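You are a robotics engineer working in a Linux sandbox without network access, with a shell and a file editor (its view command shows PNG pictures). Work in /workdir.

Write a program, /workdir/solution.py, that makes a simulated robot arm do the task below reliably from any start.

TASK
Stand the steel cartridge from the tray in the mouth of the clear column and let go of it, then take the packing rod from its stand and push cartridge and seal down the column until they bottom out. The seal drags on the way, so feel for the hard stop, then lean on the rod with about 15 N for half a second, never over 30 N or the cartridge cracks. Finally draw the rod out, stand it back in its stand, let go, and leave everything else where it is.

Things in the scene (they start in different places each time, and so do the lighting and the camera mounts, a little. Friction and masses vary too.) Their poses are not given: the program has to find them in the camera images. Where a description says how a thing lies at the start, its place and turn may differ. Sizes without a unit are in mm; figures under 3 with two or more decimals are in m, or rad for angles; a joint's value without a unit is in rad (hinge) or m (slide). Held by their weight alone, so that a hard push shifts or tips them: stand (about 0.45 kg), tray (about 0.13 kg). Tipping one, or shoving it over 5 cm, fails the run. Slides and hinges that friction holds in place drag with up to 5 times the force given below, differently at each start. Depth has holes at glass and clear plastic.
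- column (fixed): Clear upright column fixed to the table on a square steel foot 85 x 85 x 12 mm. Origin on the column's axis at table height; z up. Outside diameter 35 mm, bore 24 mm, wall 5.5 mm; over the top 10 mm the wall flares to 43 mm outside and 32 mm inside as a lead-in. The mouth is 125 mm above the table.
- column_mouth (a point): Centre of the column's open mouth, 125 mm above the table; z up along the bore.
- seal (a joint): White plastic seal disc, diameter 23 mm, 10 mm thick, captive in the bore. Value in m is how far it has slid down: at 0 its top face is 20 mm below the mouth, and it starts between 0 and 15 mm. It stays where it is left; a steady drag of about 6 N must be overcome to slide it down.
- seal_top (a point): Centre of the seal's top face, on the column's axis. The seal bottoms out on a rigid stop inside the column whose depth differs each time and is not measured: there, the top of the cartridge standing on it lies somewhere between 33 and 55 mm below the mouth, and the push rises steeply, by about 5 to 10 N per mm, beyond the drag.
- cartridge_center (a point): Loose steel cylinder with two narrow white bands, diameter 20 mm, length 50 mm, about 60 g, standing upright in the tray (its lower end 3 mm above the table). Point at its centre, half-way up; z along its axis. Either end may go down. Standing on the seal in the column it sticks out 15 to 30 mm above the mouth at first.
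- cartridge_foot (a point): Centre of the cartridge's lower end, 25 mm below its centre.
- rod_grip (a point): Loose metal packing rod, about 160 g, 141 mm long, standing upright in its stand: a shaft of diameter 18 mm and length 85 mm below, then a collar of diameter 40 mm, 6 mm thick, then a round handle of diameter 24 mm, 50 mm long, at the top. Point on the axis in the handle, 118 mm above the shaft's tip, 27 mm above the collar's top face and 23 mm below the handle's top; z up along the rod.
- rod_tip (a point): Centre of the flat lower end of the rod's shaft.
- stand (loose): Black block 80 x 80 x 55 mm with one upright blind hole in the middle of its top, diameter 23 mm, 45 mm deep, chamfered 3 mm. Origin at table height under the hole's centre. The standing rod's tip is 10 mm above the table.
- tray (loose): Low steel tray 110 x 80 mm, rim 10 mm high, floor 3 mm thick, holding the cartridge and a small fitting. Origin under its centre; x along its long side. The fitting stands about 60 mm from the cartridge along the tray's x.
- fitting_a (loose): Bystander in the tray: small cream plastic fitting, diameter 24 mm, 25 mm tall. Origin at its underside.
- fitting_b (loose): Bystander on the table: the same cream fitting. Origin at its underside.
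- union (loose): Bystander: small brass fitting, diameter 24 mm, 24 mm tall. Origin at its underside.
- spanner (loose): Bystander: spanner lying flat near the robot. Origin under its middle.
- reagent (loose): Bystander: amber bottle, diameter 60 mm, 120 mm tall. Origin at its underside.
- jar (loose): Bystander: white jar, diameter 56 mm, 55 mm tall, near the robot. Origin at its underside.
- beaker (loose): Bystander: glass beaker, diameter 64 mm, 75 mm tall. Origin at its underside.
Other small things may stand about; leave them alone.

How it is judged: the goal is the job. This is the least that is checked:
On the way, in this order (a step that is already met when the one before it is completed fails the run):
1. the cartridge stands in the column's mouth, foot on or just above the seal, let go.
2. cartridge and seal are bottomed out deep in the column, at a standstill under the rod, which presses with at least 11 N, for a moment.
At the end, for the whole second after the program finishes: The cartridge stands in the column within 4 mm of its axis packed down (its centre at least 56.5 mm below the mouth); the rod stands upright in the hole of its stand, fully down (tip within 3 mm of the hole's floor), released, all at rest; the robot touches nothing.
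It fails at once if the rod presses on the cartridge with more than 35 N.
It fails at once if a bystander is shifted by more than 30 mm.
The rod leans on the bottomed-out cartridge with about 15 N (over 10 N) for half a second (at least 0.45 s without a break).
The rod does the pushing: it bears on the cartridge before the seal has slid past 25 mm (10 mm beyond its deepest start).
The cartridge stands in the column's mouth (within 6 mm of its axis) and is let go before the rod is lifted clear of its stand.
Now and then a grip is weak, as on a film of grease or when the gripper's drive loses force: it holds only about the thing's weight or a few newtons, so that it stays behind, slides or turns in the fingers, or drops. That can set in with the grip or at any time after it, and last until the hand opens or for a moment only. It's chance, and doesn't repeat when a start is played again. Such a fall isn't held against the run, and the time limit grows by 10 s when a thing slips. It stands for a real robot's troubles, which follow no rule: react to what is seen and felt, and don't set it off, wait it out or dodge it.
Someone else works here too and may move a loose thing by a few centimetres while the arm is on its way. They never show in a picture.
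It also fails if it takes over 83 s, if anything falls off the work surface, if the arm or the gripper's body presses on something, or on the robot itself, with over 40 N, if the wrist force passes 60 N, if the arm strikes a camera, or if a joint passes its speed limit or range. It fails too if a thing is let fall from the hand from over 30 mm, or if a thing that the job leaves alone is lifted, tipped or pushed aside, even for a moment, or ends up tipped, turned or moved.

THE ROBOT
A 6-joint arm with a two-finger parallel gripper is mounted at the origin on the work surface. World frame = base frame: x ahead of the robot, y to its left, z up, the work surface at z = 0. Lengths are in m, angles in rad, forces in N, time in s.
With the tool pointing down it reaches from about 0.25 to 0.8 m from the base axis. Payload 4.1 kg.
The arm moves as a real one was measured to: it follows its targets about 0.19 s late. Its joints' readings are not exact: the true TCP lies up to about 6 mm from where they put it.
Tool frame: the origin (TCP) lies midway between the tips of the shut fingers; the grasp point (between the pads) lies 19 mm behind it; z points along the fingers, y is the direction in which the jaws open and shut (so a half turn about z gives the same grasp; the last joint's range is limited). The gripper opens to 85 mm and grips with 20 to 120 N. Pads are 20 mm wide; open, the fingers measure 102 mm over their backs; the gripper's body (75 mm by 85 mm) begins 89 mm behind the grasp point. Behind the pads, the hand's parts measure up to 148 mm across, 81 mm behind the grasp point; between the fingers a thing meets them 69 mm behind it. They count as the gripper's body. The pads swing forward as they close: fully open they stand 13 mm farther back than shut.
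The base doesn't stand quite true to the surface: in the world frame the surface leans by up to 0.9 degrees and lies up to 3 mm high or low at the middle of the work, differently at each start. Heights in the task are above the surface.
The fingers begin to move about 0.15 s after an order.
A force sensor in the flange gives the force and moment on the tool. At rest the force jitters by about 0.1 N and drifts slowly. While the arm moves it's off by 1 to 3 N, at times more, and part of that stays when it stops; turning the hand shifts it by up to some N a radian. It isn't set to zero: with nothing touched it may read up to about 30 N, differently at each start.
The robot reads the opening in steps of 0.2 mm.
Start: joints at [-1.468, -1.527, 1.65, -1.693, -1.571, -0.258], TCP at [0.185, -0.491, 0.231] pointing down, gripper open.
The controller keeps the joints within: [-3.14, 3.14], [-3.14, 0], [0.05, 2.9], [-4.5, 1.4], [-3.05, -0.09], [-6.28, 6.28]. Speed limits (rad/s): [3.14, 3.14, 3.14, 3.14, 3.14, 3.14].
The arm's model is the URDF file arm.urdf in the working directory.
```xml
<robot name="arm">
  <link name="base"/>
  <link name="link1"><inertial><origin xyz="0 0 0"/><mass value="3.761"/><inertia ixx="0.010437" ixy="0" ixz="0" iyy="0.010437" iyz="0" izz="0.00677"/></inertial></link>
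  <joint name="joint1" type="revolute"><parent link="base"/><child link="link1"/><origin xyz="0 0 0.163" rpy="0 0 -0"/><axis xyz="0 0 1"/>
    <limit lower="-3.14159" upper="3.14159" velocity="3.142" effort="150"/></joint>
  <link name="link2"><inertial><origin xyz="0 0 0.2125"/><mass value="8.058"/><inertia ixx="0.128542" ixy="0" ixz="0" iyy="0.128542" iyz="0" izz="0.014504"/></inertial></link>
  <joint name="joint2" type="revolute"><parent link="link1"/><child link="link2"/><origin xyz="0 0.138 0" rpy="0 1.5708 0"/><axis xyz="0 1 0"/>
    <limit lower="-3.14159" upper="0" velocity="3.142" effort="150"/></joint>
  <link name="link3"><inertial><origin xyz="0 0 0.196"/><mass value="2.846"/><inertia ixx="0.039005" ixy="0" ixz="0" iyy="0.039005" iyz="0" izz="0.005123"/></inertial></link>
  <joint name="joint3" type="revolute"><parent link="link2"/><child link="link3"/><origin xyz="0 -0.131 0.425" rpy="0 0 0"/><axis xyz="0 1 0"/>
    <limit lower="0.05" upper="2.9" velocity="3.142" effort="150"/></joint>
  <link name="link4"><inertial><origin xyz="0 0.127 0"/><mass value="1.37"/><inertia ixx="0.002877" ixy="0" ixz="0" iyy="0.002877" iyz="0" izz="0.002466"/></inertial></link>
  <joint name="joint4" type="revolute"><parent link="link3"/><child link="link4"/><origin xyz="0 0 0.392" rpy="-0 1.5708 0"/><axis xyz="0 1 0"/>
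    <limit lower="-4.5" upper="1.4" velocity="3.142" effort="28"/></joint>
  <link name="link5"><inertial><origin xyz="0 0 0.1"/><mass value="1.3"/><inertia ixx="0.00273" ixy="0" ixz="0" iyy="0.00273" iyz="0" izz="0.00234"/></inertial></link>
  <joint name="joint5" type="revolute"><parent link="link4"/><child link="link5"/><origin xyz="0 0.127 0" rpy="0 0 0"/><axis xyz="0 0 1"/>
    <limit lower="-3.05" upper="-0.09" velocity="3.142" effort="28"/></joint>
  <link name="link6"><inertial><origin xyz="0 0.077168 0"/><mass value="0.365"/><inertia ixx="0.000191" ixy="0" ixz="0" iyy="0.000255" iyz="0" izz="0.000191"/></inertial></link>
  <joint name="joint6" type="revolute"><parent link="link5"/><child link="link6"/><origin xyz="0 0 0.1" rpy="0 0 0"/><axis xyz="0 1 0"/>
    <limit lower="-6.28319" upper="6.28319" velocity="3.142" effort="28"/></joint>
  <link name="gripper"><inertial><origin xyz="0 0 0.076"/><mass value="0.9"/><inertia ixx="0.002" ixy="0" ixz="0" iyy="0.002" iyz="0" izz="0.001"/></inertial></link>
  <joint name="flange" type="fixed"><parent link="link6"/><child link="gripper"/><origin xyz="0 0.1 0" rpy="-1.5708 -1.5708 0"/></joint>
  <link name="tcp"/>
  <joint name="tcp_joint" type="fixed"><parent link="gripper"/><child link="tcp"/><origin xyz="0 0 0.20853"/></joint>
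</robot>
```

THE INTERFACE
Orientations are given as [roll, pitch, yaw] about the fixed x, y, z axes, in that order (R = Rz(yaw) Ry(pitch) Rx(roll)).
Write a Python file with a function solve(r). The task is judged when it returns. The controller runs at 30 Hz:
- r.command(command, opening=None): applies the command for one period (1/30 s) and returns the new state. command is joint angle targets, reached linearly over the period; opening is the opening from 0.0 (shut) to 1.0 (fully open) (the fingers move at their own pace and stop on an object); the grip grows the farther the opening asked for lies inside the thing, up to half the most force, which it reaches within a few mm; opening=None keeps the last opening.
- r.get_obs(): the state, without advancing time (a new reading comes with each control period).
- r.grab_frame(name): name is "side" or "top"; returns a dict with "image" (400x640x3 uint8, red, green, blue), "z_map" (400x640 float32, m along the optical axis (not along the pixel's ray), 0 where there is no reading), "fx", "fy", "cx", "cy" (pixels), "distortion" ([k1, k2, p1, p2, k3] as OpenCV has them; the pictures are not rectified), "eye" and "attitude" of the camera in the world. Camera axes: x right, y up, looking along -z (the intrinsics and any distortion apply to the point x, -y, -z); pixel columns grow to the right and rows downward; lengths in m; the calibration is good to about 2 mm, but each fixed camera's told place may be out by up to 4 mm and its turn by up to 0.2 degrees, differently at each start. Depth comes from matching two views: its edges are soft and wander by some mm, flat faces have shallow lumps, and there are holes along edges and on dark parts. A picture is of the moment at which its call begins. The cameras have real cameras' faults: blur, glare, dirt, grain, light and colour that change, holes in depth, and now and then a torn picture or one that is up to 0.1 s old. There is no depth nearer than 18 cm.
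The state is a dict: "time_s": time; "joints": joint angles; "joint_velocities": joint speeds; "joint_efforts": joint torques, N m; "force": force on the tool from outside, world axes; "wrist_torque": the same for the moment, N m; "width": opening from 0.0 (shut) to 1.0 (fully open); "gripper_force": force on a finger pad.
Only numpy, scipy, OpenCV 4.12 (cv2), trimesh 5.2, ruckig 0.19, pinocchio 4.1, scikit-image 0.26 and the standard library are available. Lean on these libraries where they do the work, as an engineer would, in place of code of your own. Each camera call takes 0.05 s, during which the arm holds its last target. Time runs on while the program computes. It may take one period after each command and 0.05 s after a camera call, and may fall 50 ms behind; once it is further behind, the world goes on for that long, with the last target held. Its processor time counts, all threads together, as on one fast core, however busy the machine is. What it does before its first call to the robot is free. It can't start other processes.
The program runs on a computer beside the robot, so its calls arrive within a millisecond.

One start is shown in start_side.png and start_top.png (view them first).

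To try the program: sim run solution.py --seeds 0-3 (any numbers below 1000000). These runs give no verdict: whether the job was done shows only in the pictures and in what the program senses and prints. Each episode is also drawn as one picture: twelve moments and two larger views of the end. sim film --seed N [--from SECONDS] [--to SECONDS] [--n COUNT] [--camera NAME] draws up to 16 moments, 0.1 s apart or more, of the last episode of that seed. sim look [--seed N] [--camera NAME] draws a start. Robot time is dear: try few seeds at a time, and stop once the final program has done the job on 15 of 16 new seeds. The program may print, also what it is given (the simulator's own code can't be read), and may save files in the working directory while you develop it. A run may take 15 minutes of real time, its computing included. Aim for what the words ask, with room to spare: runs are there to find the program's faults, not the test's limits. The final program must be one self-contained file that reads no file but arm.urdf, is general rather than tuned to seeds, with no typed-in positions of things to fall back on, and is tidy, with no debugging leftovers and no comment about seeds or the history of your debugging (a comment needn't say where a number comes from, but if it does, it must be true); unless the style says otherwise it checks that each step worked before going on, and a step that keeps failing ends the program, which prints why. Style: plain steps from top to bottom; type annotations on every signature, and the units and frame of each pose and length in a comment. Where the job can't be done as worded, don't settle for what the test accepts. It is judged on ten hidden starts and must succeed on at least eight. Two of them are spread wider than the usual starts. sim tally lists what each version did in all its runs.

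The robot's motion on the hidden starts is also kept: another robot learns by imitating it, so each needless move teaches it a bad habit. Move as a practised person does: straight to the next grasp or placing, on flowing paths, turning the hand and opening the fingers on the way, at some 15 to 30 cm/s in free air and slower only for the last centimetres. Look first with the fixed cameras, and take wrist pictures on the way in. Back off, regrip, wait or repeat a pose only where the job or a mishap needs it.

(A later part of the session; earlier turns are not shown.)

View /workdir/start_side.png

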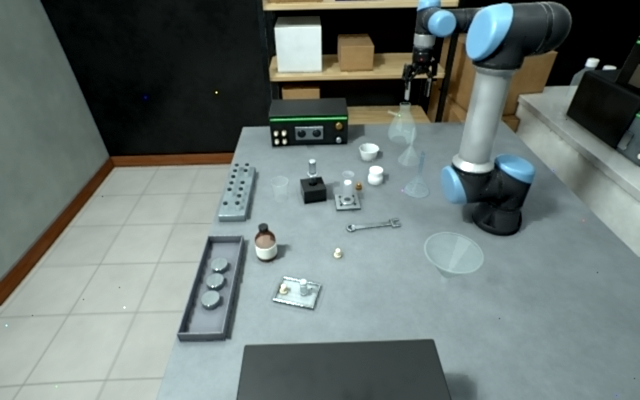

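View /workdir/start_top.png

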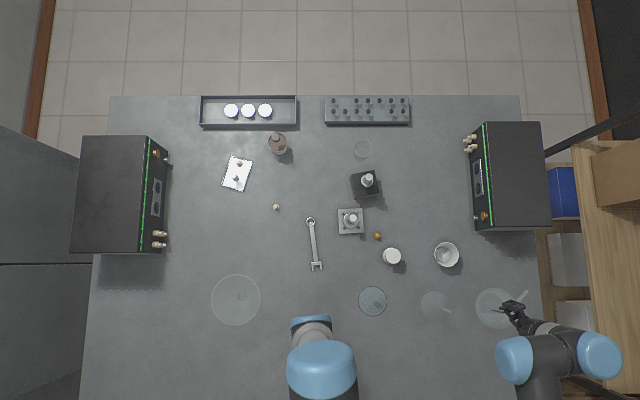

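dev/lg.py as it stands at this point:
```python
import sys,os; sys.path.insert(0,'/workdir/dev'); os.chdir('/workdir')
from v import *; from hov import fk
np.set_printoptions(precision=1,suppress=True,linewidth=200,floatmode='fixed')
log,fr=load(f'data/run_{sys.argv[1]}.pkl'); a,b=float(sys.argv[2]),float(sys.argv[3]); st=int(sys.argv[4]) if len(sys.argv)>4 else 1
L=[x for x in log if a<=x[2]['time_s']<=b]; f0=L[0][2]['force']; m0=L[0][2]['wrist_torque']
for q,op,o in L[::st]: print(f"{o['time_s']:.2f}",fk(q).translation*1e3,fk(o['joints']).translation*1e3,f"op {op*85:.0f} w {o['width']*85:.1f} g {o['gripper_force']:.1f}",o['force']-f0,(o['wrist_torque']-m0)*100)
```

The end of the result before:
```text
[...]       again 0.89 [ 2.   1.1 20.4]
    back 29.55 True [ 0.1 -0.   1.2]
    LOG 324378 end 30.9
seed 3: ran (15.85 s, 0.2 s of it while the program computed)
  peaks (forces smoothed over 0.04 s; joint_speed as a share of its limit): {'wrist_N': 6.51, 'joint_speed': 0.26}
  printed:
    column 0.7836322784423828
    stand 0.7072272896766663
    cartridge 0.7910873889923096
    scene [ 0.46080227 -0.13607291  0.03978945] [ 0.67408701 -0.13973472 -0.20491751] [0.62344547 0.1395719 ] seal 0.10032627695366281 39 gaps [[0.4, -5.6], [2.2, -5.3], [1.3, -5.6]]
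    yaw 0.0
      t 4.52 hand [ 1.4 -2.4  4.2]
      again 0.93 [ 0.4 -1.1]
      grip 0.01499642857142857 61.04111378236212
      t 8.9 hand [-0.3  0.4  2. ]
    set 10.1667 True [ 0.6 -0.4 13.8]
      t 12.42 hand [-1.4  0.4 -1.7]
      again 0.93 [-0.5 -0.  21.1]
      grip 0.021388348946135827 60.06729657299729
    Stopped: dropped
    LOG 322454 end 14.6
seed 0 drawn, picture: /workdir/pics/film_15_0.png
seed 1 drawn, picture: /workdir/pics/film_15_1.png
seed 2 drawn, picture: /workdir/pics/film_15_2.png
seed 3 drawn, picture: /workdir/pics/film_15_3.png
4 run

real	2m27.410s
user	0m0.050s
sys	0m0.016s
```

```bash
cd /workdir; python dev/lg.py 333386 10.2 11.6; echo; python dev/lg.py 322454 12.9 15; echo;  python dev/lg.py 333326 15.8 27 3
```

View /workdir/pics/film_15_3.png

```text
10.22 [ 480.1 -248.2  166.9] [ 479.8 -249.1  170.0] op 0 w 15.0 g 60.1 [0.0 0.0 0.0] [0.0 0.0 0.0]
10.25 [ 480.1 -248.1  166.5] [ 479.8 -249.0  169.5] op 0 w 15.0 g 60.1 [-0.4  0.0  0.2] [ 1.1 -0.4 -1.0]
10.28 [ 480.2 -248.0  166.4] [ 479.9 -248.8  169.0] op 0 w 15.0 g 60.1 [-0.0 -0.0  0.1] [-0.9 -0.6 -1.3]
10.32 [ 480.2 -248.0  166.3] [ 479.9 -248.6  168.4] op 0 w 15.0 g 60.1 [-0.1  0.0  0.3] [ 0.8 -1.7 -0.5]
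10.35 [ 480.1 -248.0  165.5] [ 480.0 -248.5  167.9] op 0 w 15.0 g 60.1 [-0.5 -0.1  0.5] [-0.9 -0.1 -0.4]
10.38 [ 480.1 -248.0  164.7] [ 480.0 -248.4  167.4] op 0 w 15.0 g 60.1 [-0.1  0.2  0.5] [ 0.1 -0.3  0.5]
10.42 [ 480.1 -248.0  163.8] [ 480.1 -248.3  167.0] op 0 w 15.0 g 60.1 [-0.1  0.6  0.3] [ 0.6 -1.6 -0.5]
10.45 [ 480.1 -248.0  163.0] [ 480.1 -248.2  166.5] op 0 w 15.0 g 60.1 [-0.0  0.8  1.2] [-1.7 -0.9  0.9]
10.48 [ 480.1 -248.0  162.2] [ 480.1 -248.2  165.9] op 0 w 15.0 g 60.1 [0.2 0.7 1.2] [-1.0 -0.2  0.9]
10.52 [ 480.1 -248.0  161.3] [ 480.1 -248.1  165.2] op 0 w 15.0 g 60.1 [0.2 0.4 0.8] [-0.1 -0.7  0.3]
10.55 [ 480.1 -248.0  160.5] [ 480.1 -248.1  164.5] op 0 w 15.0 g 60.1 [0.0 0.7 0.3] [-1.0 -1.2  0.0]
10.58 [ 480.1 -248.0  159.7] [ 480.1 -248.1  163.8] op 0 w 15.0 g 60.1 [0.1 0.8 0.2] [ 0.8 -1.2  0.2]
10.62 [ 480.0 -248.0  158.8] [ 480.1 -248.0  163.0] op 0 w 15.0 g 60.1 [0.6 0.8 0.0] [ 0.4 -1.4 -0.2]
10.65 [ 480.0 -248.0  158.0] [ 480.1 -248.0  162.3] op 0 w 15.0 g 60.1 [-0.0  0.6  0.3] [ 1.1 -0.9  0.1]
10.68 [ 480.0 -248.0  157.2] [ 480.1 -248.0  161.5] op 0 w 15.0 g 60.1 [-0.4  0.1  0.3] [-2.1 -1.7  0.3]
10.72 [ 480.0 -248.0  156.3] [ 480.1 -248.0  160.6] op 0 w 15.0 g 60.1 [-0.4  0.2  0.4] [-1.1 -2.7 -0.9]
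10.75 [ 480.0 -248.0  155.5] [ 480.0 -248.0  159.8] op 0 w 15.0 g 60.1 [0.2 0.5 0.2] [-1.1 -0.5  0.6]
10.78 [ 480.0 -248.0  154.7] [ 480.0 -248.0  159.0] op 0 w 15.0 g 60.1 [0.2 1.1 0.2] [-1.4  0.2  0.5]
10.82 [ 480.0 -248.0  153.8] [ 480.0 -248.0  158.2] op 0 w 15.0 g 60.1 [-0.0  0.9  0.4] [-1.4 -1.3  1.0]
10.85 [ 480.0 -248.0  153.0] [ 480.0 -248.0  157.3] op 0 w 15.0 g 60.1 [-0.1  1.2  0.7] [-0.0 -2.1  0.2]
10.88 [ 480.0 -248.0  152.2] [ 480.0 -248.0  156.5] op 0 w 15.0 g 60.1 [0.8 0.4 0.4] [-1.3 -2.2  0.6]
10.92 [ 479.9 -248.0  151.3] [ 480.0 -248.0  155.7] op 0 w 15.0 g 60.1 [0.3 0.9 0.1] [ 1.5 -1.5 -0.1]
10.95 [ 479.9 -248.0  150.5] [ 480.0 -248.0  154.9] op 0 w 15.0 g 60.2 [0.4 0.5 0.9] [-14.6 -14.3  -0.6]
10.98 [ 479.9 -248.0  149.7] [ 480.0 -248.1  154.1] op 0 w 15.0 g 60.3 [ 0.9 -0.7  1.8] [-43.1 -30.5   1.2]
11.02 [ 479.9 -248.0  148.8] [ 480.1 -248.2  153.4] op 0 w 15.0 g 60.3 [ 1.5 -1.3  2.5] [-67.7 -47.5   2.3]
11.05 [ 479.9 -248.0  148.0] [ 480.2 -248.4  152.7] op 0 w 15.0 g 60.4 [ 1.8 -1.8  3.3] [-94.2 -63.5   1.9]
11.08 [ 480.0 -248.1  147.2] [ 480.3 -248.5  152.0] op 0 w 15.0 g 60.5 [ 1.9 -2.6  4.7] [-118.8  -80.1    2.1]
11.12 [ 480.0 -248.2  146.3] [ 480.4 -248.6  151.3] op 0 w 15.0 g 60.6 [ 2.9 -3.7  4.5] [-141.0  -95.6    3.0]
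11.15 [ 480.1 -248.2  151.3] [ 480.4 -248.8  150.5] op 50 w 15.0 g 60.6 [ 3.1 -4.4  4.5] [-156.9  -98.8    3.7]
11.18 [ 480.1 -248.2  151.3] [ 480.4 -248.7  149.8] op 50 w 15.0 g 60.3 [ 3.2 -4.2  1.1] [-160.2 -113.5    1.7]
11.22 [ 480.1 -248.2  151.3] [ 480.3 -248.7  149.6] op 50 w 15.0 g 60.1 [ 3.4 -4.4  0.3] [-165.1 -121.6    1.5]
11.25 [ 480.1 -248.2  151.3] [ 480.3 -248.7  149.8] op 50 w 15.0 g 60.0 [ 3.0 -4.4 -1.1] [-161.7 -110.1    2.7]
11.28 [ 480.1 -248.2  151.3] [ 480.3 -248.7  150.1] op 50 w 16.5 g 40.7 [ 2.8 -4.4 -0.6] [-144.0  -94.6    2.6]
11.32 [ 480.1 -248.2  151.3] [ 480.2 -248.5  150.4] op 50 w 20.9 g 0.0 [-0.4  0.7  1.0] [-1.7  3.9  0.1]
11.35 [ 480.1 -248.2  151.3] [ 480.1 -248.3  150.5] op 50 w 25.8 g 0.0 [0.3 0.6 0.4] [ 1.6 -0.8 -1.1]
11.38 [ 480.1 -248.2  151.3] [ 480.1 -248.2  150.7] op 50 w 31.0 g 0.0 [0.4 0.5 0.9] [1.0 0.8 1.6]
11.42 [ 480.1 -248.2  151.3] [ 480.1 -248.2  150.9] op 50 w 35.9 g 0.0 [0.0 0.4 0.7] [ 1.4 -0.2  0.2]
11.45 [ 480.1 -248.2  151.3] [ 480.1 -248.2  151.0] op 50 w 40.8 g 0.0 [0.2 0.2 0.8] [ 0.3 -0.8 -0.3]
11.48 [ 480.1 -248.2  151.3] [ 480.1 -248.2  151.1] op 50 w 45.7 g 0.0 [0.2 0.1 1.0] [-0.3 -2.0  1.4]
11.52 [ 480.1 -248.2  151.5] [ 480.1 -248.2  151.1] op 50 w 49.4 g 0.0 [0.3 0.1 1.0] [ 0.4 -0.0 -0.9]
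11.55 [ 480.1 -248.2  151.9] [ 480.1 -248.2  151.2] op 50 w 49.9 g 0.0 [0.4 0.4 0.8] [ 0.4 -0.8  2.1]
11.58 [ 480.1 -248.2  152.8] [ 480.1 -248.2  151.2] op 50 w 49.9 g 0.0 [0.6 0.2 0.7] [ 0.5 -0.7  1.1]

12.92 [ 672.4 -138.4  135.5] [ 672.2 -138.5  159.9] op 60 w 60.0 g 0.0 [0.0 0.0 0.0] [0.0 0.0 0.0]
12.95 [ 672.5 -138.4  130.5] [ 672.3 -138.5  155.5] op 60 w 60.0 g 0.0 [-0.3  0.1 -0.1] [ 0.2 -0.7  0.0]
12.98 [ 672.5 -138.4  125.7] [ 672.3 -138.5  151.0] op 60 w 60.0 g 0.0 [-1.1  0.0 -0.0] [1.6 1.0 0.0]
13.02 [ 672.6 -138.4  121.2] [ 672.4 -138.5  146.3] op 60 w 60.0 g 0.0 [-1.0  0.1  0.5] [ 1.3  0.4 -0.4]
13.05 [ 672.7 -138.4  117.1] [ 672.5 -138.5  141.6] op 60 w 60.0 g 0.0 [-1.5 -0.1 -0.1] [ 1.1  2.6 -0.9]
13.08 [ 672.7 -138.4  113.6] [ 672.6 -138.5  136.8] op 60 w 60.0 g 0.0 [-2.0 -0.4 -0.1] [ 0.4  2.7 -1.1]
13.12 [ 672.8 -138.3  110.9] [ 672.6 -138.5  132.2] op 60 w 60.0 g 0.0 [-2.2 -0.9  0.0] [-0.2  0.9 -0.5]
13.15 [ 672.8 -138.3  108.9] [ 672.7 -138.4  127.7] op 60 w 60.0 g 0.0 [-0.9 -0.5 -0.8] [1.0 0.0 0.9]
13.18 [ 672.8 -138.3  107.6] [ 672.7 -138.4  123.6] op 60 w 60.0 g 0.0 [-1.7 -0.3 -0.6] [ 0.3  2.1 -0.2]
13.22 [ 672.8 -138.3  106.9] [ 672.7 -138.4  119.9] op 60 w 60.0 g 0.0 [-1.9 -0.8 -0.3] [-0.0 -0.7  0.3]
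13.25 [ 672.8 -138.3  106.6] [ 672.7 -138.4  116.7] op 60 w 60.0 g 0.0 [-2.1 -0.8 -0.8] [ 0.8  1.6 -0.8]
13.28 [ 672.8 -138.3  106.5] [ 672.7 -138.3  114.1] op 60 w 60.0 g 0.0 [-1.9 -1.2 -0.4] [ 1.2  3.0 -0.4]
13.32 [ 672.8 -138.3  106.5] [ 672.7 -138.3  112.0] op 60 w 60.0 g 0.0 [-2.1 -0.7  0.0] [ 0.9  0.1 -0.2]
13.35 [ 672.8 -138.3  106.5] [ 672.7 -138.3  110.5] op 0 w 60.0 g 0.0 [-1.6 -0.6 -0.2] [ 1.6  1.3 -0.8]
13.38 [ 672.8 -138.3  106.5] [ 672.8 -138.3  109.4] op 0 w 60.0 g 0.0 [-0.9 -0.7 -0.2] [ 0.6 -0.7 -0.0]
13.42 [ 672.8 -138.3  106.5] [ 672.7 -138.3  108.5] op 0 w 60.0 g 0.0 [-1.8 -0.4 -0.4] [ 1.0  1.2 -1.5]
13.45 [ 672.8 -138.3  106.5] [ 672.8 -138.3  107.9] op 0 w 60.0 g 0.0 [-1.8 -0.2 -0.2] [ 0.8  2.2 -0.9]
13.48 [ 672.8 -138.3  106.5] [ 672.8 -138.3  107.4] op 0 w 58.5 g 0.0 [-1.2 -0.4  0.2] [0.9 0.0 0.4]
13.52 [ 672.8 -138.3  106.5] [ 672.8 -138.3  107.2] op 0 w 54.1 g 0.0 [-1.5 -0.4  0.0] [ 0.5  1.9 -0.5]
13.55 [ 672.8 -138.3  106.5] [ 672.8 -138.3  107.0] op 0 w 49.2 g 0.0 [-1.5  0.1 -0.1] [ 0.5 -0.4  1.4]
13.58 [ 672.8 -138.3  106.5] [ 672.8 -138.3  106.8] op 0 w 44.3 g 0.0 [-1.7  0.0 -0.7] [ 1.9 -1.8  0.4]
13.62 [ 672.8 -138.3  106.5] [ 672.8 -138.3  106.7] op 0 w 39.1 g 0.0 [-1.5 -0.2 -0.3] [ 1.5  1.4 -0.9]
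13.65 [ 672.8 -138.3  106.5] [ 672.8 -138.3  106.6] op 0 w 34.2 g 0.0 [-0.9  0.3 -0.4] [0.3 1.2 0.3]
13.68 [ 672.8 -138.3  106.5] [ 672.8 -138.3  106.6] op 0 w 29.3 g 0.0 [-1.2 -0.0  0.1] [2.3 0.2 1.2]
13.72 [ 672.8 -138.3  106.5] [ 672.9 -138.4  106.6] op 0 w 24.3 g 2.3 [-6.0 -0.6 -0.0] [-6.2 80.3  0.5]
13.75 [ 672.8 -138.3  106.5] [ 673.0 -138.4  106.8] op 0 w 21.4 g 59.6 [-1.8 -0.5  1.4] [  1.6 -10.4  -0.7]
13.78 [ 672.8 -138.3  106.5] [ 673.0 -138.4  106.9] op 0 w 21.4 g 60.1 [-2.4 -0.5  2.5] [ 0.4  4.7 -0.1]
13.82 [ 672.8 -138.3  106.5] [ 673.0 -138.4  106.8] op 0 w 21.4 g 60.1 [-1.9 -0.4  3.3] [ 0.6  3.1 -0.2]
13.85 [ 672.8 -138.3  106.5] [ 673.0 -138.4  106.8] op 0 w 21.4 g 60.1 [-2.3 -0.4  3.3] [ 0.3  3.2 -0.8]
13.88 [ 672.8 -138.3  106.5] [ 673.0 -138.4  106.8] op 0 w 21.4 g 60.1 [-2.2  0.2  3.0] [ 0.5  5.5 -0.7]
13.92 [ 672.8 -138.3  106.5] [ 673.0 -138.4  106.8] op 0 w 21.4 g 60.5 [-1.9  0.2  2.5] [ 2.7 -9.4 -1.2]
13.95 [ 672.8 -138.3  106.7] [ 673.0 -138.4  106.8] op 0 w 21.4 g 60.4 [-1.6  0.1  2.9] [ -0.7 -10.9  -0.7]
13.98 [ 672.8 -138.3  107.1] [ 673.0 -138.4  106.8] op 0 w 22.6 g 30.8 [-2.6 -0.0 -0.7] [-2.0  6.3 -0.7]
14.02 [ 672.8 -138.3  108.1] [ 672.9 -138.4  106.7] op 0 w 23.4 g 10.3 [-1.1 -0.0 -0.2] [ -0.4 -17.4  -0.7]
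14.05 [ 672.8 -138.3  109.6] [ 672.8 -138.3  106.7] op 0 w 23.6 g 5.5 [-1.4  0.0 -0.4] [  2.1 -17.4  -1.1]
14.08 [ 672.7 -138.4  111.8] [ 672.8 -138.3  106.9] op 0 w 23.6 g 5.2 [-1.7  0.4 -0.7] [  1.4 -19.7  -1.8]
14.12 [ 672.7 -138.4  114.9] [ 672.8 -138.3  107.4] op 0 w 23.6 g 4.3 [-1.5  0.5 -0.8] [  2.3 -20.3  -0.3]
14.15 [ 672.6 -138.4  118.9] [ 672.8 -138.3  108.2] op 0 w 23.6 g 4.2 [-1.8  0.1 -0.9] [  2.5 -22.1  -1.3]
14.18 [ 672.6 -138.4  123.8] [ 672.7 -138.3  109.5] op 0 w 23.6 g 4.2 [-1.6  0.1 -1.0] [  1.7 -22.4  -0.9]
14.22 [ 672.5 -138.4  129.5] [ 672.7 -138.3  111.3] op 0 w 23.6 g 4.0 [-1.1  0.1 -1.3] [  0.3 -22.8  -0.7]
14.25 [ 672.4 -138.4  135.7] [ 672.6 -138.3  113.8] op 0 w 23.6 g 3.8 [-1.4 -0.0 -2.3] [  2.3 -22.0   0.9]
14.28 [ 672.3 -138.4  142.5] [ 672.6 -138.3  117.0] op 0 w 23.6 g 3.6 [-0.7 -0.4 -2.1] [  1.3 -19.8   0.4]
14.32 [ 672.2 -138.4  149.6] [ 672.5 -138.4  120.9] op 0 w 23.6 g 3.3 [-1.3 -0.4 -1.5] [  1.9 -14.0   1.6]
14.35 [ 672.1 -138.4  156.9] [ 672.5 -138.4  125.5] op 0 w 23.6 g 3.0 [-0.7 -0.5 -2.0] [  1.4 -10.0  -0.1]
14.38 [ 672.0 -138.4  164.2] [ 672.5 -138.4  130.7] op 0 w 23.6 g 2.6 [-1.4 -0.4 -0.8] [ 1.8 -5.5  0.9]
14.42 [ 671.9 -138.4  171.6] [ 672.5 -138.4  136.5] op 0 w 23.6 g 3.1 [-1.4 -0.6 -1.1] [ 0.5 -3.0 -0.2]
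14.45 [ 671.7 -138.4  178.9] [ 672.4 -138.5  142.6] op 0 w 23.4 g 3.9 [-2.2  0.6 -1.9] [ 2.2  0.2 -0.9]
14.48 [ 671.6 -138.5  186.2] [ 672.4 -138.5  149.2] op 0 w 23.1 g 4.1 [-1.8  0.4 -2.1] [ 2.6  1.4 -0.7]
14.52 [ 671.5 -138.5  193.6] [ 672.4 -138.5  155.9] op 0 w 21.1 g 0.0 [-1.7  0.2 -0.5] [ 1.3 -6.0 -1.3]
14.55 [ 671.4 -138.5  200.9] [ 672.3 -138.6  162.9] op 0 w 13.0 g 0.0 [-2.2 -0.5 -1.2] [2.9 2.3 1.0]

15.82 [487.7  65.1 261.2] [488.1  64.9 265.3] op 0 w 21.4 g 59.4 [0.0 0.0 0.0] [0.0 0.0 0.0]
15.92 [487.6  65.1 260.8] [487.8  65.1 263.0] op 0 w 21.4 g 59.4 [-0.1  0.6 -0.5] [ 2.9 -0.1  2.4]
16.02 [487.6  65.2 258.8] [487.6  65.1 261.5] op 0 w 21.4 g 59.4 [-0.2  0.7  0.1] [ 2.3 -0.3  0.4]
16.12 [487.6  65.2 256.8] [487.6  65.2 260.0] op 0 w 21.4 g 59.4 [0.0 0.6 0.1] [2.4 0.2 2.0]
16.22 [487.6  65.2 254.8] [487.6  65.2 258.2] op 0 w 21.4 g 59.4 [-0.0  0.3  0.3] [2.0 0.7 1.8]
16.32 [487.6  65.2 252.8] [487.6  65.2 256.2] op 0 w 21.4 g 59.4 [-0.5  0.4  0.4] [ 0.0  1.2 -0.9]
16.42 [487.6  65.2 250.8] [487.6  65.2 254.3] op 0 w 21.4 g 60.6 [-1.0 -0.1 10.1] [ 5.9 32.4  1.6]
16.52 [487.6  65.3 248.8] [487.9  65.2 253.1] op 0 w 21.4 g 60.7 [-1.6  0.7 12.1] [ 5.4 71.3  1.6]
16.62 [487.5  65.3 246.8] [487.9  65.2 251.1] op 0 w 21.4 g 60.7 [-1.6  0.3 11.9] [ 6.3 71.4  1.5]
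16.72 [487.5  65.3 244.8] [487.8  65.2 249.1] op 0 w 21.4 g 60.7 [-1.9  1.2 11.8] [ 7.1 71.0  0.5]
16.82 [487.3  65.4 242.8] [487.8  65.3 247.2] op 0 w 21.4 g 60.7 [-1.1  0.4 11.5] [ 4.1 63.2  2.1]
16.92 [487.3  65.4 240.8] [487.7  65.3 245.2] op 0 w 21.4 g 60.7 [-0.8 -0.1 11.9] [ 1.6 54.5  1.4]
17.02 [487.3  65.4 238.8] [487.7  65.3 243.2] op 0 w 21.4 g 60.7 [-0.9 -0.1 12.2] [-0.1 51.7  0.1]
17.12 [487.3  65.5 236.8] [487.7  65.4 241.2] op 0 w 21.4 g 60.7 [-0.8  0.3 12.8] [ 1.6 47.8  1.1]
17.22 [487.3  65.5 234.8] [487.7  65.4 239.2] op 0 w 21.4 g 60.7 [-1.0  0.1 11.8] [ 1.8 47.4  0.7]
17.32 [487.3  65.5 232.8] [487.7  65.4 237.2] op 0 w 21.4 g 60.7 [-0.9 -0.2 11.8] [ 0.4 46.0  3.1]
17.42 [487.3  65.5 230.8] [487.7  65.4 235.2] op 0 w 21.4 g 60.7 [-1.1 -0.5 11.3] [-0.0 46.9 -0.2]
17.52 [487.3  65.5 228.8] [487.7  65.4 233.2] op 0 w 21.4 g 60.7 [-1.2 -0.6 11.2] [-1.7 46.2  0.8]
17.62 [487.2  65.5 226.8] [487.7  65.4 231.2] op 0 w 21.4 g 60.7 [-1.2 -0.1 10.9] [ 0.8 45.2 -0.5]
17.72 [487.2  65.5 224.8] [487.7  65.4 229.2] op 0 w 21.4 g 60.7 [-1.9  1.1 11.4] [ 3.4 41.4  1.0]
17.82 [487.1  65.6 222.8] [487.6  65.5 227.2] op 0 w 21.4 g 60.6 [-1.4  0.4 12.1] [ 4.0 38.9 -0.3]
17.92 [487.1  65.6 220.8] [487.6  65.5 225.2] op 0 w 21.4 g 60.5 [-0.6  0.7 11.9] [ 1.3 32.9  1.6]
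18.02 [487.1  65.6 218.8] [487.6  65.5 223.2] op 0 w 21.4 g 60.5 [-0.7  0.3 12.0] [ 1.4 29.8  2.6]
18.12 [487.1  65.6 216.8] [487.6  65.5 221.2] op 0 w 21.4 g 60.5 [ 0.1  0.5 12.2] [ 2.2 27.5  1.0]
18.22 [487.1  65.7 214.8] [487.6  65.5 219.2] op 0 w 21.4 g 60.5 [-0.8 -0.4 11.8] [-1.2 29.2  1.4]
18.32 [487.1  65.7 212.8] [487.6  65.6 217.2] op 0 w 21.4 g 60.5 [-0.3 -0.7 11.9] [-1.6 26.9 -1.0]
18.42 [487.1  65.7 210.8] [487.6  65.6 215.2] op 0 w 21.4 g 60.5 [-0.7 -0.4 12.1] [-2.0 26.8 -0.8]
18.52 [487.1  65.7 208.8] [487.6  65.6 213.2] op 0 w 21.4 g 60.5 [-0.0 -0.3 12.9] [ 1.8 12.7  0.7]
18.62 [487.1  65.7 206.8] [487.6  65.6 211.3] op 0 w 21.4 g 60.5 [-0.2  0.3 12.5] [6.2 3.0 1.1]
18.72 [487.1  65.8 204.8] [487.7  65.7 209.3] op 0 w 21.4 g 60.5 [-0.1  0.4 12.4] [ 8.7 -1.3 -0.0]
18.82 [487.1  65.8 202.8] [487.7  65.7 207.3] op 0 w 21.4 g 60.5 [ 0.1  1.1 12.3] [ 8.4 -7.1 -0.4]
18.92 [487.1  65.8 200.8] [487.7  65.7 205.3] op 0 w 21.4 g 60.5 [ 1.1  0.1 12.3] [  7.9 -12.9   1.0]
19.02 [487.1  65.8 198.8] [487.7  65.7 203.3] op 0 w 21.4 g 60.5 [ 0.9 -0.5 12.3] [  8.5 -13.8  -0.2]
19.12 [487.1  65.8 198.3] [487.7  65.7 201.4] op 0 w 21.4 g 60.5 [ 1.2  0.6 12.8] [ 11.4 -22.4   2.0]
19.22 [487.1  65.8 197.8] [487.7  65.8 200.1] op 0 w 21.4 g 60.5 [ 1.1  1.1 12.3] [ 12.4 -26.5   0.9]
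19.32 [487.1  65.8 197.3] [487.7  65.8 199.3] op 0 w 21.4 g 60.5 [ 0.9  0.7 11.6] [ 12.1 -24.4   2.2]
19.42 [487.1  65.8 196.8] [487.7  65.8 198.7] op 0 w 21.4 g 60.5 [ 0.8  0.4 12.0] [ 12.1 -24.4  -0.3]
19.52 [487.1  65.8 196.3] [487.7  65.8 198.2] op 0 w 21.4 g 60.5 [ 1.1  0.7 12.2] [ 13.7 -26.6   0.1]
19.62 [487.1  65.8 195.8] [487.7  65.8 197.7] op 0 w 21.4 g 60.5 [ 1.5  1.0 12.2] [ 14.9 -28.0   1.7]
19.72 [487.1  65.9 195.3] [487.7  65.8 197.2] op 0 w 21.4 g 60.5 [ 1.0  0.9 12.7] [ 14.5 -28.6   1.5]
19.82 [487.1  65.9 194.8] [487.7  65.8 196.7] op 0 w 21.4 g 60.5 [ 1.0  0.5 12.6] [ 12.6 -29.2   2.4]
19.92 [487.1  65.9 194.3] [487.7  65.8 196.2] op 0 w 21.4 g 60.5 [ 1.3  0.6 12.3] [ 15.1 -28.4   1.7]
20.02 [487.1  65.9 193.8] [487.7  65.8 195.7] op 0 w 21.4 g 60.5 [ 1.2  1.0 12.1] [ 14.9 -29.3   0.3]
20.12 [487.1  65.9 193.3] [487.7  65.8 195.2] op 0 w 21.4 g 60.5 [ 0.9  1.1 12.6] [ 14.6 -29.4   1.7]
20.22 [487.1  65.9 192.8] [487.7  65.8 194.7] op 0 w 21.4 g 60.5 [ 1.0  0.9 12.5] [ 12.7 -30.0   1.8]
20.32 [487.1  65.9 192.3] [487.7  65.8 194.2] op 0 w 21.4 g 60.5 [ 1.4  0.6 12.6] [ 14.7 -31.8   0.5]
20.42 [487.1  65.9 191.8] [487.7  65.8 193.7] op 0 w 21.4 g 60.5 [ 1.3  0.5 12.3] [ 12.3 -31.5   1.0]
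20.52 [487.1  65.9 191.3] [487.8  65.8 193.2] op 0 w 21.4 g 60.5 [ 1.4  0.4 12.2] [ 11.2 -34.0   0.8]
20.62 [487.1  65.9 190.8] [487.8  65.8 192.7] op 0 w 21.4 g 60.5 [ 1.9  0.7 11.9] [ 12.8 -34.6   0.0]
20.72 [487.1  65.9 190.3] [487.8  65.8 192.2] op 0 w 21.4 g 60.5 [ 1.8  0.6 12.0] [ 15.5 -36.2   1.4]
20.82 [487.1  65.9 189.8] [487.8  65.9 191.7] op 0 w 21.4 g 60.5 [ 1.5  0.6 12.3] [ 13.0 -30.9   1.4]
20.92 [487.1  65.9 189.3] [487.8  65.9 191.2] op 0 w 21.4 g 60.5 [ 0.7  0.8 11.9] [ 12.9 -25.6   1.9]
21.02 [487.1  65.9 188.8] [487.8  65.9 190.7] op 0 w 21.4 g 60.5 [ 0.9  0.8 12.4] [ 11.9 -26.8   0.7]
21.12 [487.1  65.9 188.3] [487.8  65.9 190.2] op 0 w 21.4 g 60.5 [ 1.0  0.9 11.8] [ 11.7 -25.7   0.6]
21.22 [487.1  65.9 187.8] [487.8  65.9 189.7] op 0 w 21.4 g 60.5 [ 1.6  0.4 12.7] [ 11.5 -26.7   1.6]
21.32 [487.1  65.9 187.3] [487.8  65.9 189.2] op 0 w 21.4 g 60.5 [ 0.7  1.2 11.7] [ 14.0 -27.4   0.8]
21.42 [487.1  66.0 186.8] [487.8  65.9 188.7] op 0 w 21.4 g 60.5 [ 1.0  1.1 12.6] [ 13.7 -29.2   2.4]
21.52 [487.1  66.0 186.3] [487.8  65.9 188.2] op 0 w 21.4 g 60.5 [ 1.0  0.9 12.5] [ 14.7 -28.0   1.4]
21.62 [487.1  66.0 185.8] [487.8  65.9 187.7] op 0 w 21.4 g 60.5 [ 1.2  1.1 11.9] [ 14.0 -29.6   1.2]
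21.72 [487.1  66.0 185.3] [487.8  65.9 187.2] op 0 w 21.4 g 60.5 [ 1.6  0.9 11.9] [ 13.6 -29.9   1.1]
21.82 [487.2  66.0 184.8] [487.8  65.9 186.7] op 0 w 21.4 g 60.5 [ 1.7  1.3 12.1] [ 13.3 -28.8   1.4]
21.92 [487.2  66.0 184.3] [487.8  65.9 186.2] op 0 w 21.4 g 60.5 [ 1.1  0.9 12.7] [ 13.2 -27.0   1.6]
22.02 [487.2  66.0 183.8] [487.8  66.0 185.7] op 0 w 21.4 g 60.5 [ 1.2  0.9 12.0] [ 10.5 -22.8   0.9]
22.12 [487.2  66.0 183.3] [487.9  66.0 185.2] op 0 w 21.4 g 60.5 [ 1.2  0.6 12.2] [ 11.6 -22.4   1.8]
22.22 [487.2  66.1 182.8] [487.9  66.0 184.6] op 0 w 21.4 g 60.5 [ 1.1  0.7 12.1] [  8.9 -22.6   1.3]
22.32 [487.2  66.1 182.3] [487.9  66.0 184.2] op 0 w 21.4 g 60.5 [ 0.9  1.1 12.3] [  9.5 -22.0   1.1]
22.42 [487.2  66.1 181.8] [487.9  66.0 183.7] op 0 w 21.4 g 60.5 [ 1.0  1.0 12.2] [  9.9 -24.5   1.1]
22.52 [487.2  66.1 181.3] [487.9  66.0 183.2] op 0 w 21.4 g 60.5 [ 1.0  1.5 12.3] [ 11.8 -23.7   2.4]
22.62 [487.2  66.1 180.8] [487.9  66.0 182.7] op 0 w 21.4 g 60.5 [ 1.0  0.7 12.1] [ 10.1 -24.3   0.4]
22.72 [487.2  66.1 180.3] [487.9  66.0 182.2] op 0 w 21.4 g 60.5 [ 1.2  0.4 12.0] [  9.5 -24.0   1.5]
22.82 [487.2  66.1 179.8] [487.9  66.0 181.7] op 0 w 21.4 g 60.5 [ 1.7  1.4 11.5] [ 11.9 -28.2   1.3]
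22.92 [487.2  66.1 179.3] [487.9  66.0 181.2] op 0 w 21.4 g 60.5 [ 1.3  0.9 12.2] [ 12.0 -26.7   1.1]
23.02 [487.2  66.1 178.8] [487.9  66.0 180.7] op 0 w 21.4 g 60.5 [ 1.1  0.5 12.6] [  9.2 -25.3   2.0]
23.12 [487.2  66.1 178.3] [487.9  66.0 180.2] op 0 w 21.4 g 60.5 [ 1.3  0.2 12.2] [  8.3 -26.1   0.8]
23.22 [487.2  66.1 177.8] [487.9  66.0 179.7] op 0 w 21.4 g 60.5 [ 0.9  0.7 12.1] [  9.9 -23.7   2.2]
23.32 [487.2  66.1 177.3] [487.9  66.0 179.2] op 0 w 21.4 g 60.5 [ 1.1  0.8 12.2] [ 10.3 -25.8   0.9]
23.42 [487.2  66.1 176.8] [487.9  66.0 178.7] op 0 w 21.4 g 60.5 [ 0.8  0.7 12.1] [  9.9 -26.1   0.8]
23.52 [487.2  66.1 176.3] [487.9  66.0 178.2] op 0 w 21.4 g 60.5 [ 0.8  1.1 12.2] [ 10.0 -27.9   1.7]
23.62 [487.2  66.1 175.8] [487.9  66.1 177.7] op 0 w 21.4 g 60.5 [ 0.9  0.3 11.8] [  8.5 -27.1   1.4]
23.72 [487.2  66.1 175.3] [487.9  66.1 177.2] op 0 w 21.4 g 60.5 [ 0.8  0.3 12.3] [  7.7 -29.2   0.5]
23.82 [487.2  66.1 174.8] [487.9  66.1 176.7] op 0 w 21.4 g 60.5 [ 1.0  0.1 11.9] [  8.4 -28.3   0.5]
23.92 [487.2  66.1 174.3] [487.9  66.1 176.2] op 0 w 21.4 g 60.5 [ 1.1  0.1 11.9] [  9.3 -28.6   0.6]
24.02 [487.2  66.2 173.8] [487.9  66.1 175.7] op 0 w 21.4 g 60.5 [ 0.9  0.6 11.4] [  8.8 -29.6   0.4]
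24.12 [487.2  66.2 173.3] [487.9  66.1 175.2] op 0 w 21.4 g 60.5 [ 1.4  0.6 11.9] [ 10.2 -30.9   1.3]
24.22 [487.2  66.2 172.8] [487.9  66.1 174.7] op 0 w 21.4 g 60.5 [ 1.9  0.5 12.2] [  8.6 -32.9   0.5]
24.32 [487.2  66.2 172.3] [487.9  66.1 174.2] op 0 w 21.4 g 60.5 [ 1.5  0.2 11.9] [  9.0 -33.4   0.6]
24.42 [487.2  66.2 174.0] [488.0  66.1 174.0] op 0 w 21.4 g 61.5 [-0.4 -0.1 20.0] [ 6.1 45.5 -0.2]
24.52 [487.2  66.2 174.1] [487.9  66.1 174.1] op 0 w 21.4 g 60.3 [ 1.1 -0.2 10.8] [  2.4 -26.6   0.7]
24.62 [487.3  66.2 174.0] [487.8  66.1 174.2] op 0 w 21.4 g 59.6 [3.2 0.6 3.6] [   3.7 -109.1    1.1]
24.72 [487.6  66.2 173.7] [487.8  66.1 174.2] op 0 w 21.4 g 59.5 [3.2 0.3 2.8] [   7.1 -115.0   -0.0]
24.82 [487.9  66.2 173.4] [487.9  66.1 174.2] op 0 w 21.4 g 60.1 [1.4 0.4 5.8] [  8.0 -55.8  -0.5]
24.92 [487.9  66.2 173.2] [488.1  66.1 174.1] op 0 w 21.4 g 60.4 [-0.0  0.2  9.3] [-1.2  2.2  1.1]
25.02 [487.9  66.2 173.1] [488.2  66.1 174.1] op 0 w 21.4 g 60.7 [-0.8  0.3 12.3] [-3.2 38.1  1.8]
25.12 [487.9  66.2 173.0] [488.3  66.1 174.1] op 0 w 21.4 g 60.9 [-1.4 -0.4 14.0] [-3.3 56.6  1.0]
25.22 [487.8  66.2 173.0] [488.4  66.1 174.0] op 0 w 21.4 g 61.0 [-1.4 -0.1 15.0] [-2.1 67.7  1.5]
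25.32 [487.8  66.2 173.0] [488.4  66.1 174.0] op 0 w 21.4 g 61.1 [-1.5  0.1 15.2] [-0.9 72.0  2.1]
25.42 [487.7  66.2 173.0] [488.4  66.1 174.0] op 0 w 21.4 g 61.1 [-1.4  0.1 15.4] [-0.9 69.8  2.9]
25.52 [487.7  66.2 173.0] [488.4  66.1 174.0] op 0 w 21.4 g 61.1 [-1.4  0.4 15.1] [-1.8 65.2  1.2]
25.62 [487.7  66.2 173.0] [488.3  66.1 174.0] op 0 w 21.4 g 61.1 [-1.1 -0.1 14.8] [-1.1 59.3  0.7]
25.72 [487.7  66.2 173.0] [488.3  66.1 174.0] op 0 w 21.4 g 61.1 [-1.5  0.4 14.7] [-2.7 53.9  1.9]
25.82 [487.7  66.2 173.0] [488.3  66.1 174.0] op 0 w 21.4 g 61.1 [-1.4 -0.0 14.9] [-4.2 51.1  1.2]
25.92 [487.7  66.2 173.0] [488.3  66.1 174.0] op 0 w 21.4 g 61.1 [-1.1  0.1 14.7] [-2.7 51.4  1.1]
26.02 [487.7  66.2 174.6] [488.3  66.1 174.1] op 0 w 21.4 g 60.8 [-0.8  0.0 13.5] [-2.6 40.1  1.1]
26.12 [487.7  66.1 181.5] [487.9  66.1 174.4] op 0 w 21.4 g 59.2 [ 2.0  0.3 -0.7] [ 15.7 -73.4   0.0]
26.22 [487.7  66.0 195.5] [487.8  66.2 178.0] op 0 w 21.4 g 59.2 [ 2.3  0.7 -2.9] [  15.8 -107.6    0.1]
26.32 [487.8  65.8 213.6] [487.8  66.1 187.3] op 0 w 21.4 g 59.2 [ 1.6  0.1 -1.9] [ 17.0 -70.4  -1.3]
26.42 [487.8  65.6 231.8] [487.9  65.9 201.6] op 0 w 21.4 g 59.5 [ 1.0 -0.5 -0.9] [  8.8 -23.8  -0.1]
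26.52 [487.8  65.4 246.0] [488.1  65.7 218.3] op 0 w 21.4 g 59.5 [ 0.1  1.3 -0.6] [1.5 0.1 0.5]
26.62 [488.3  63.9 253.1] [488.2  65.5 234.0] op 0 w 21.4 g 59.5 [-0.6  0.5 -0.3] [1.1 1.7 0.5]
26.72 [490.3  57.3 254.7] [488.4  64.5 245.2] op 0 w 21.4 g 59.5 [-0.1  0.5  0.0] [6.8 2.9 1.8]
26.82 [494.4  43.2 254.6] [489.5  60.6 251.1] op 0 w 21.4 g 59.5 [-0.6  0.7  0.4] [11.4  3.2 -0.8]
26.92 [500.8  21.9 254.4] [492.2  51.3 253.4] op 0 w 21.4 g 59.5 [-0.3  1.9 -0.7] [15.8  5.6  2.0]
```

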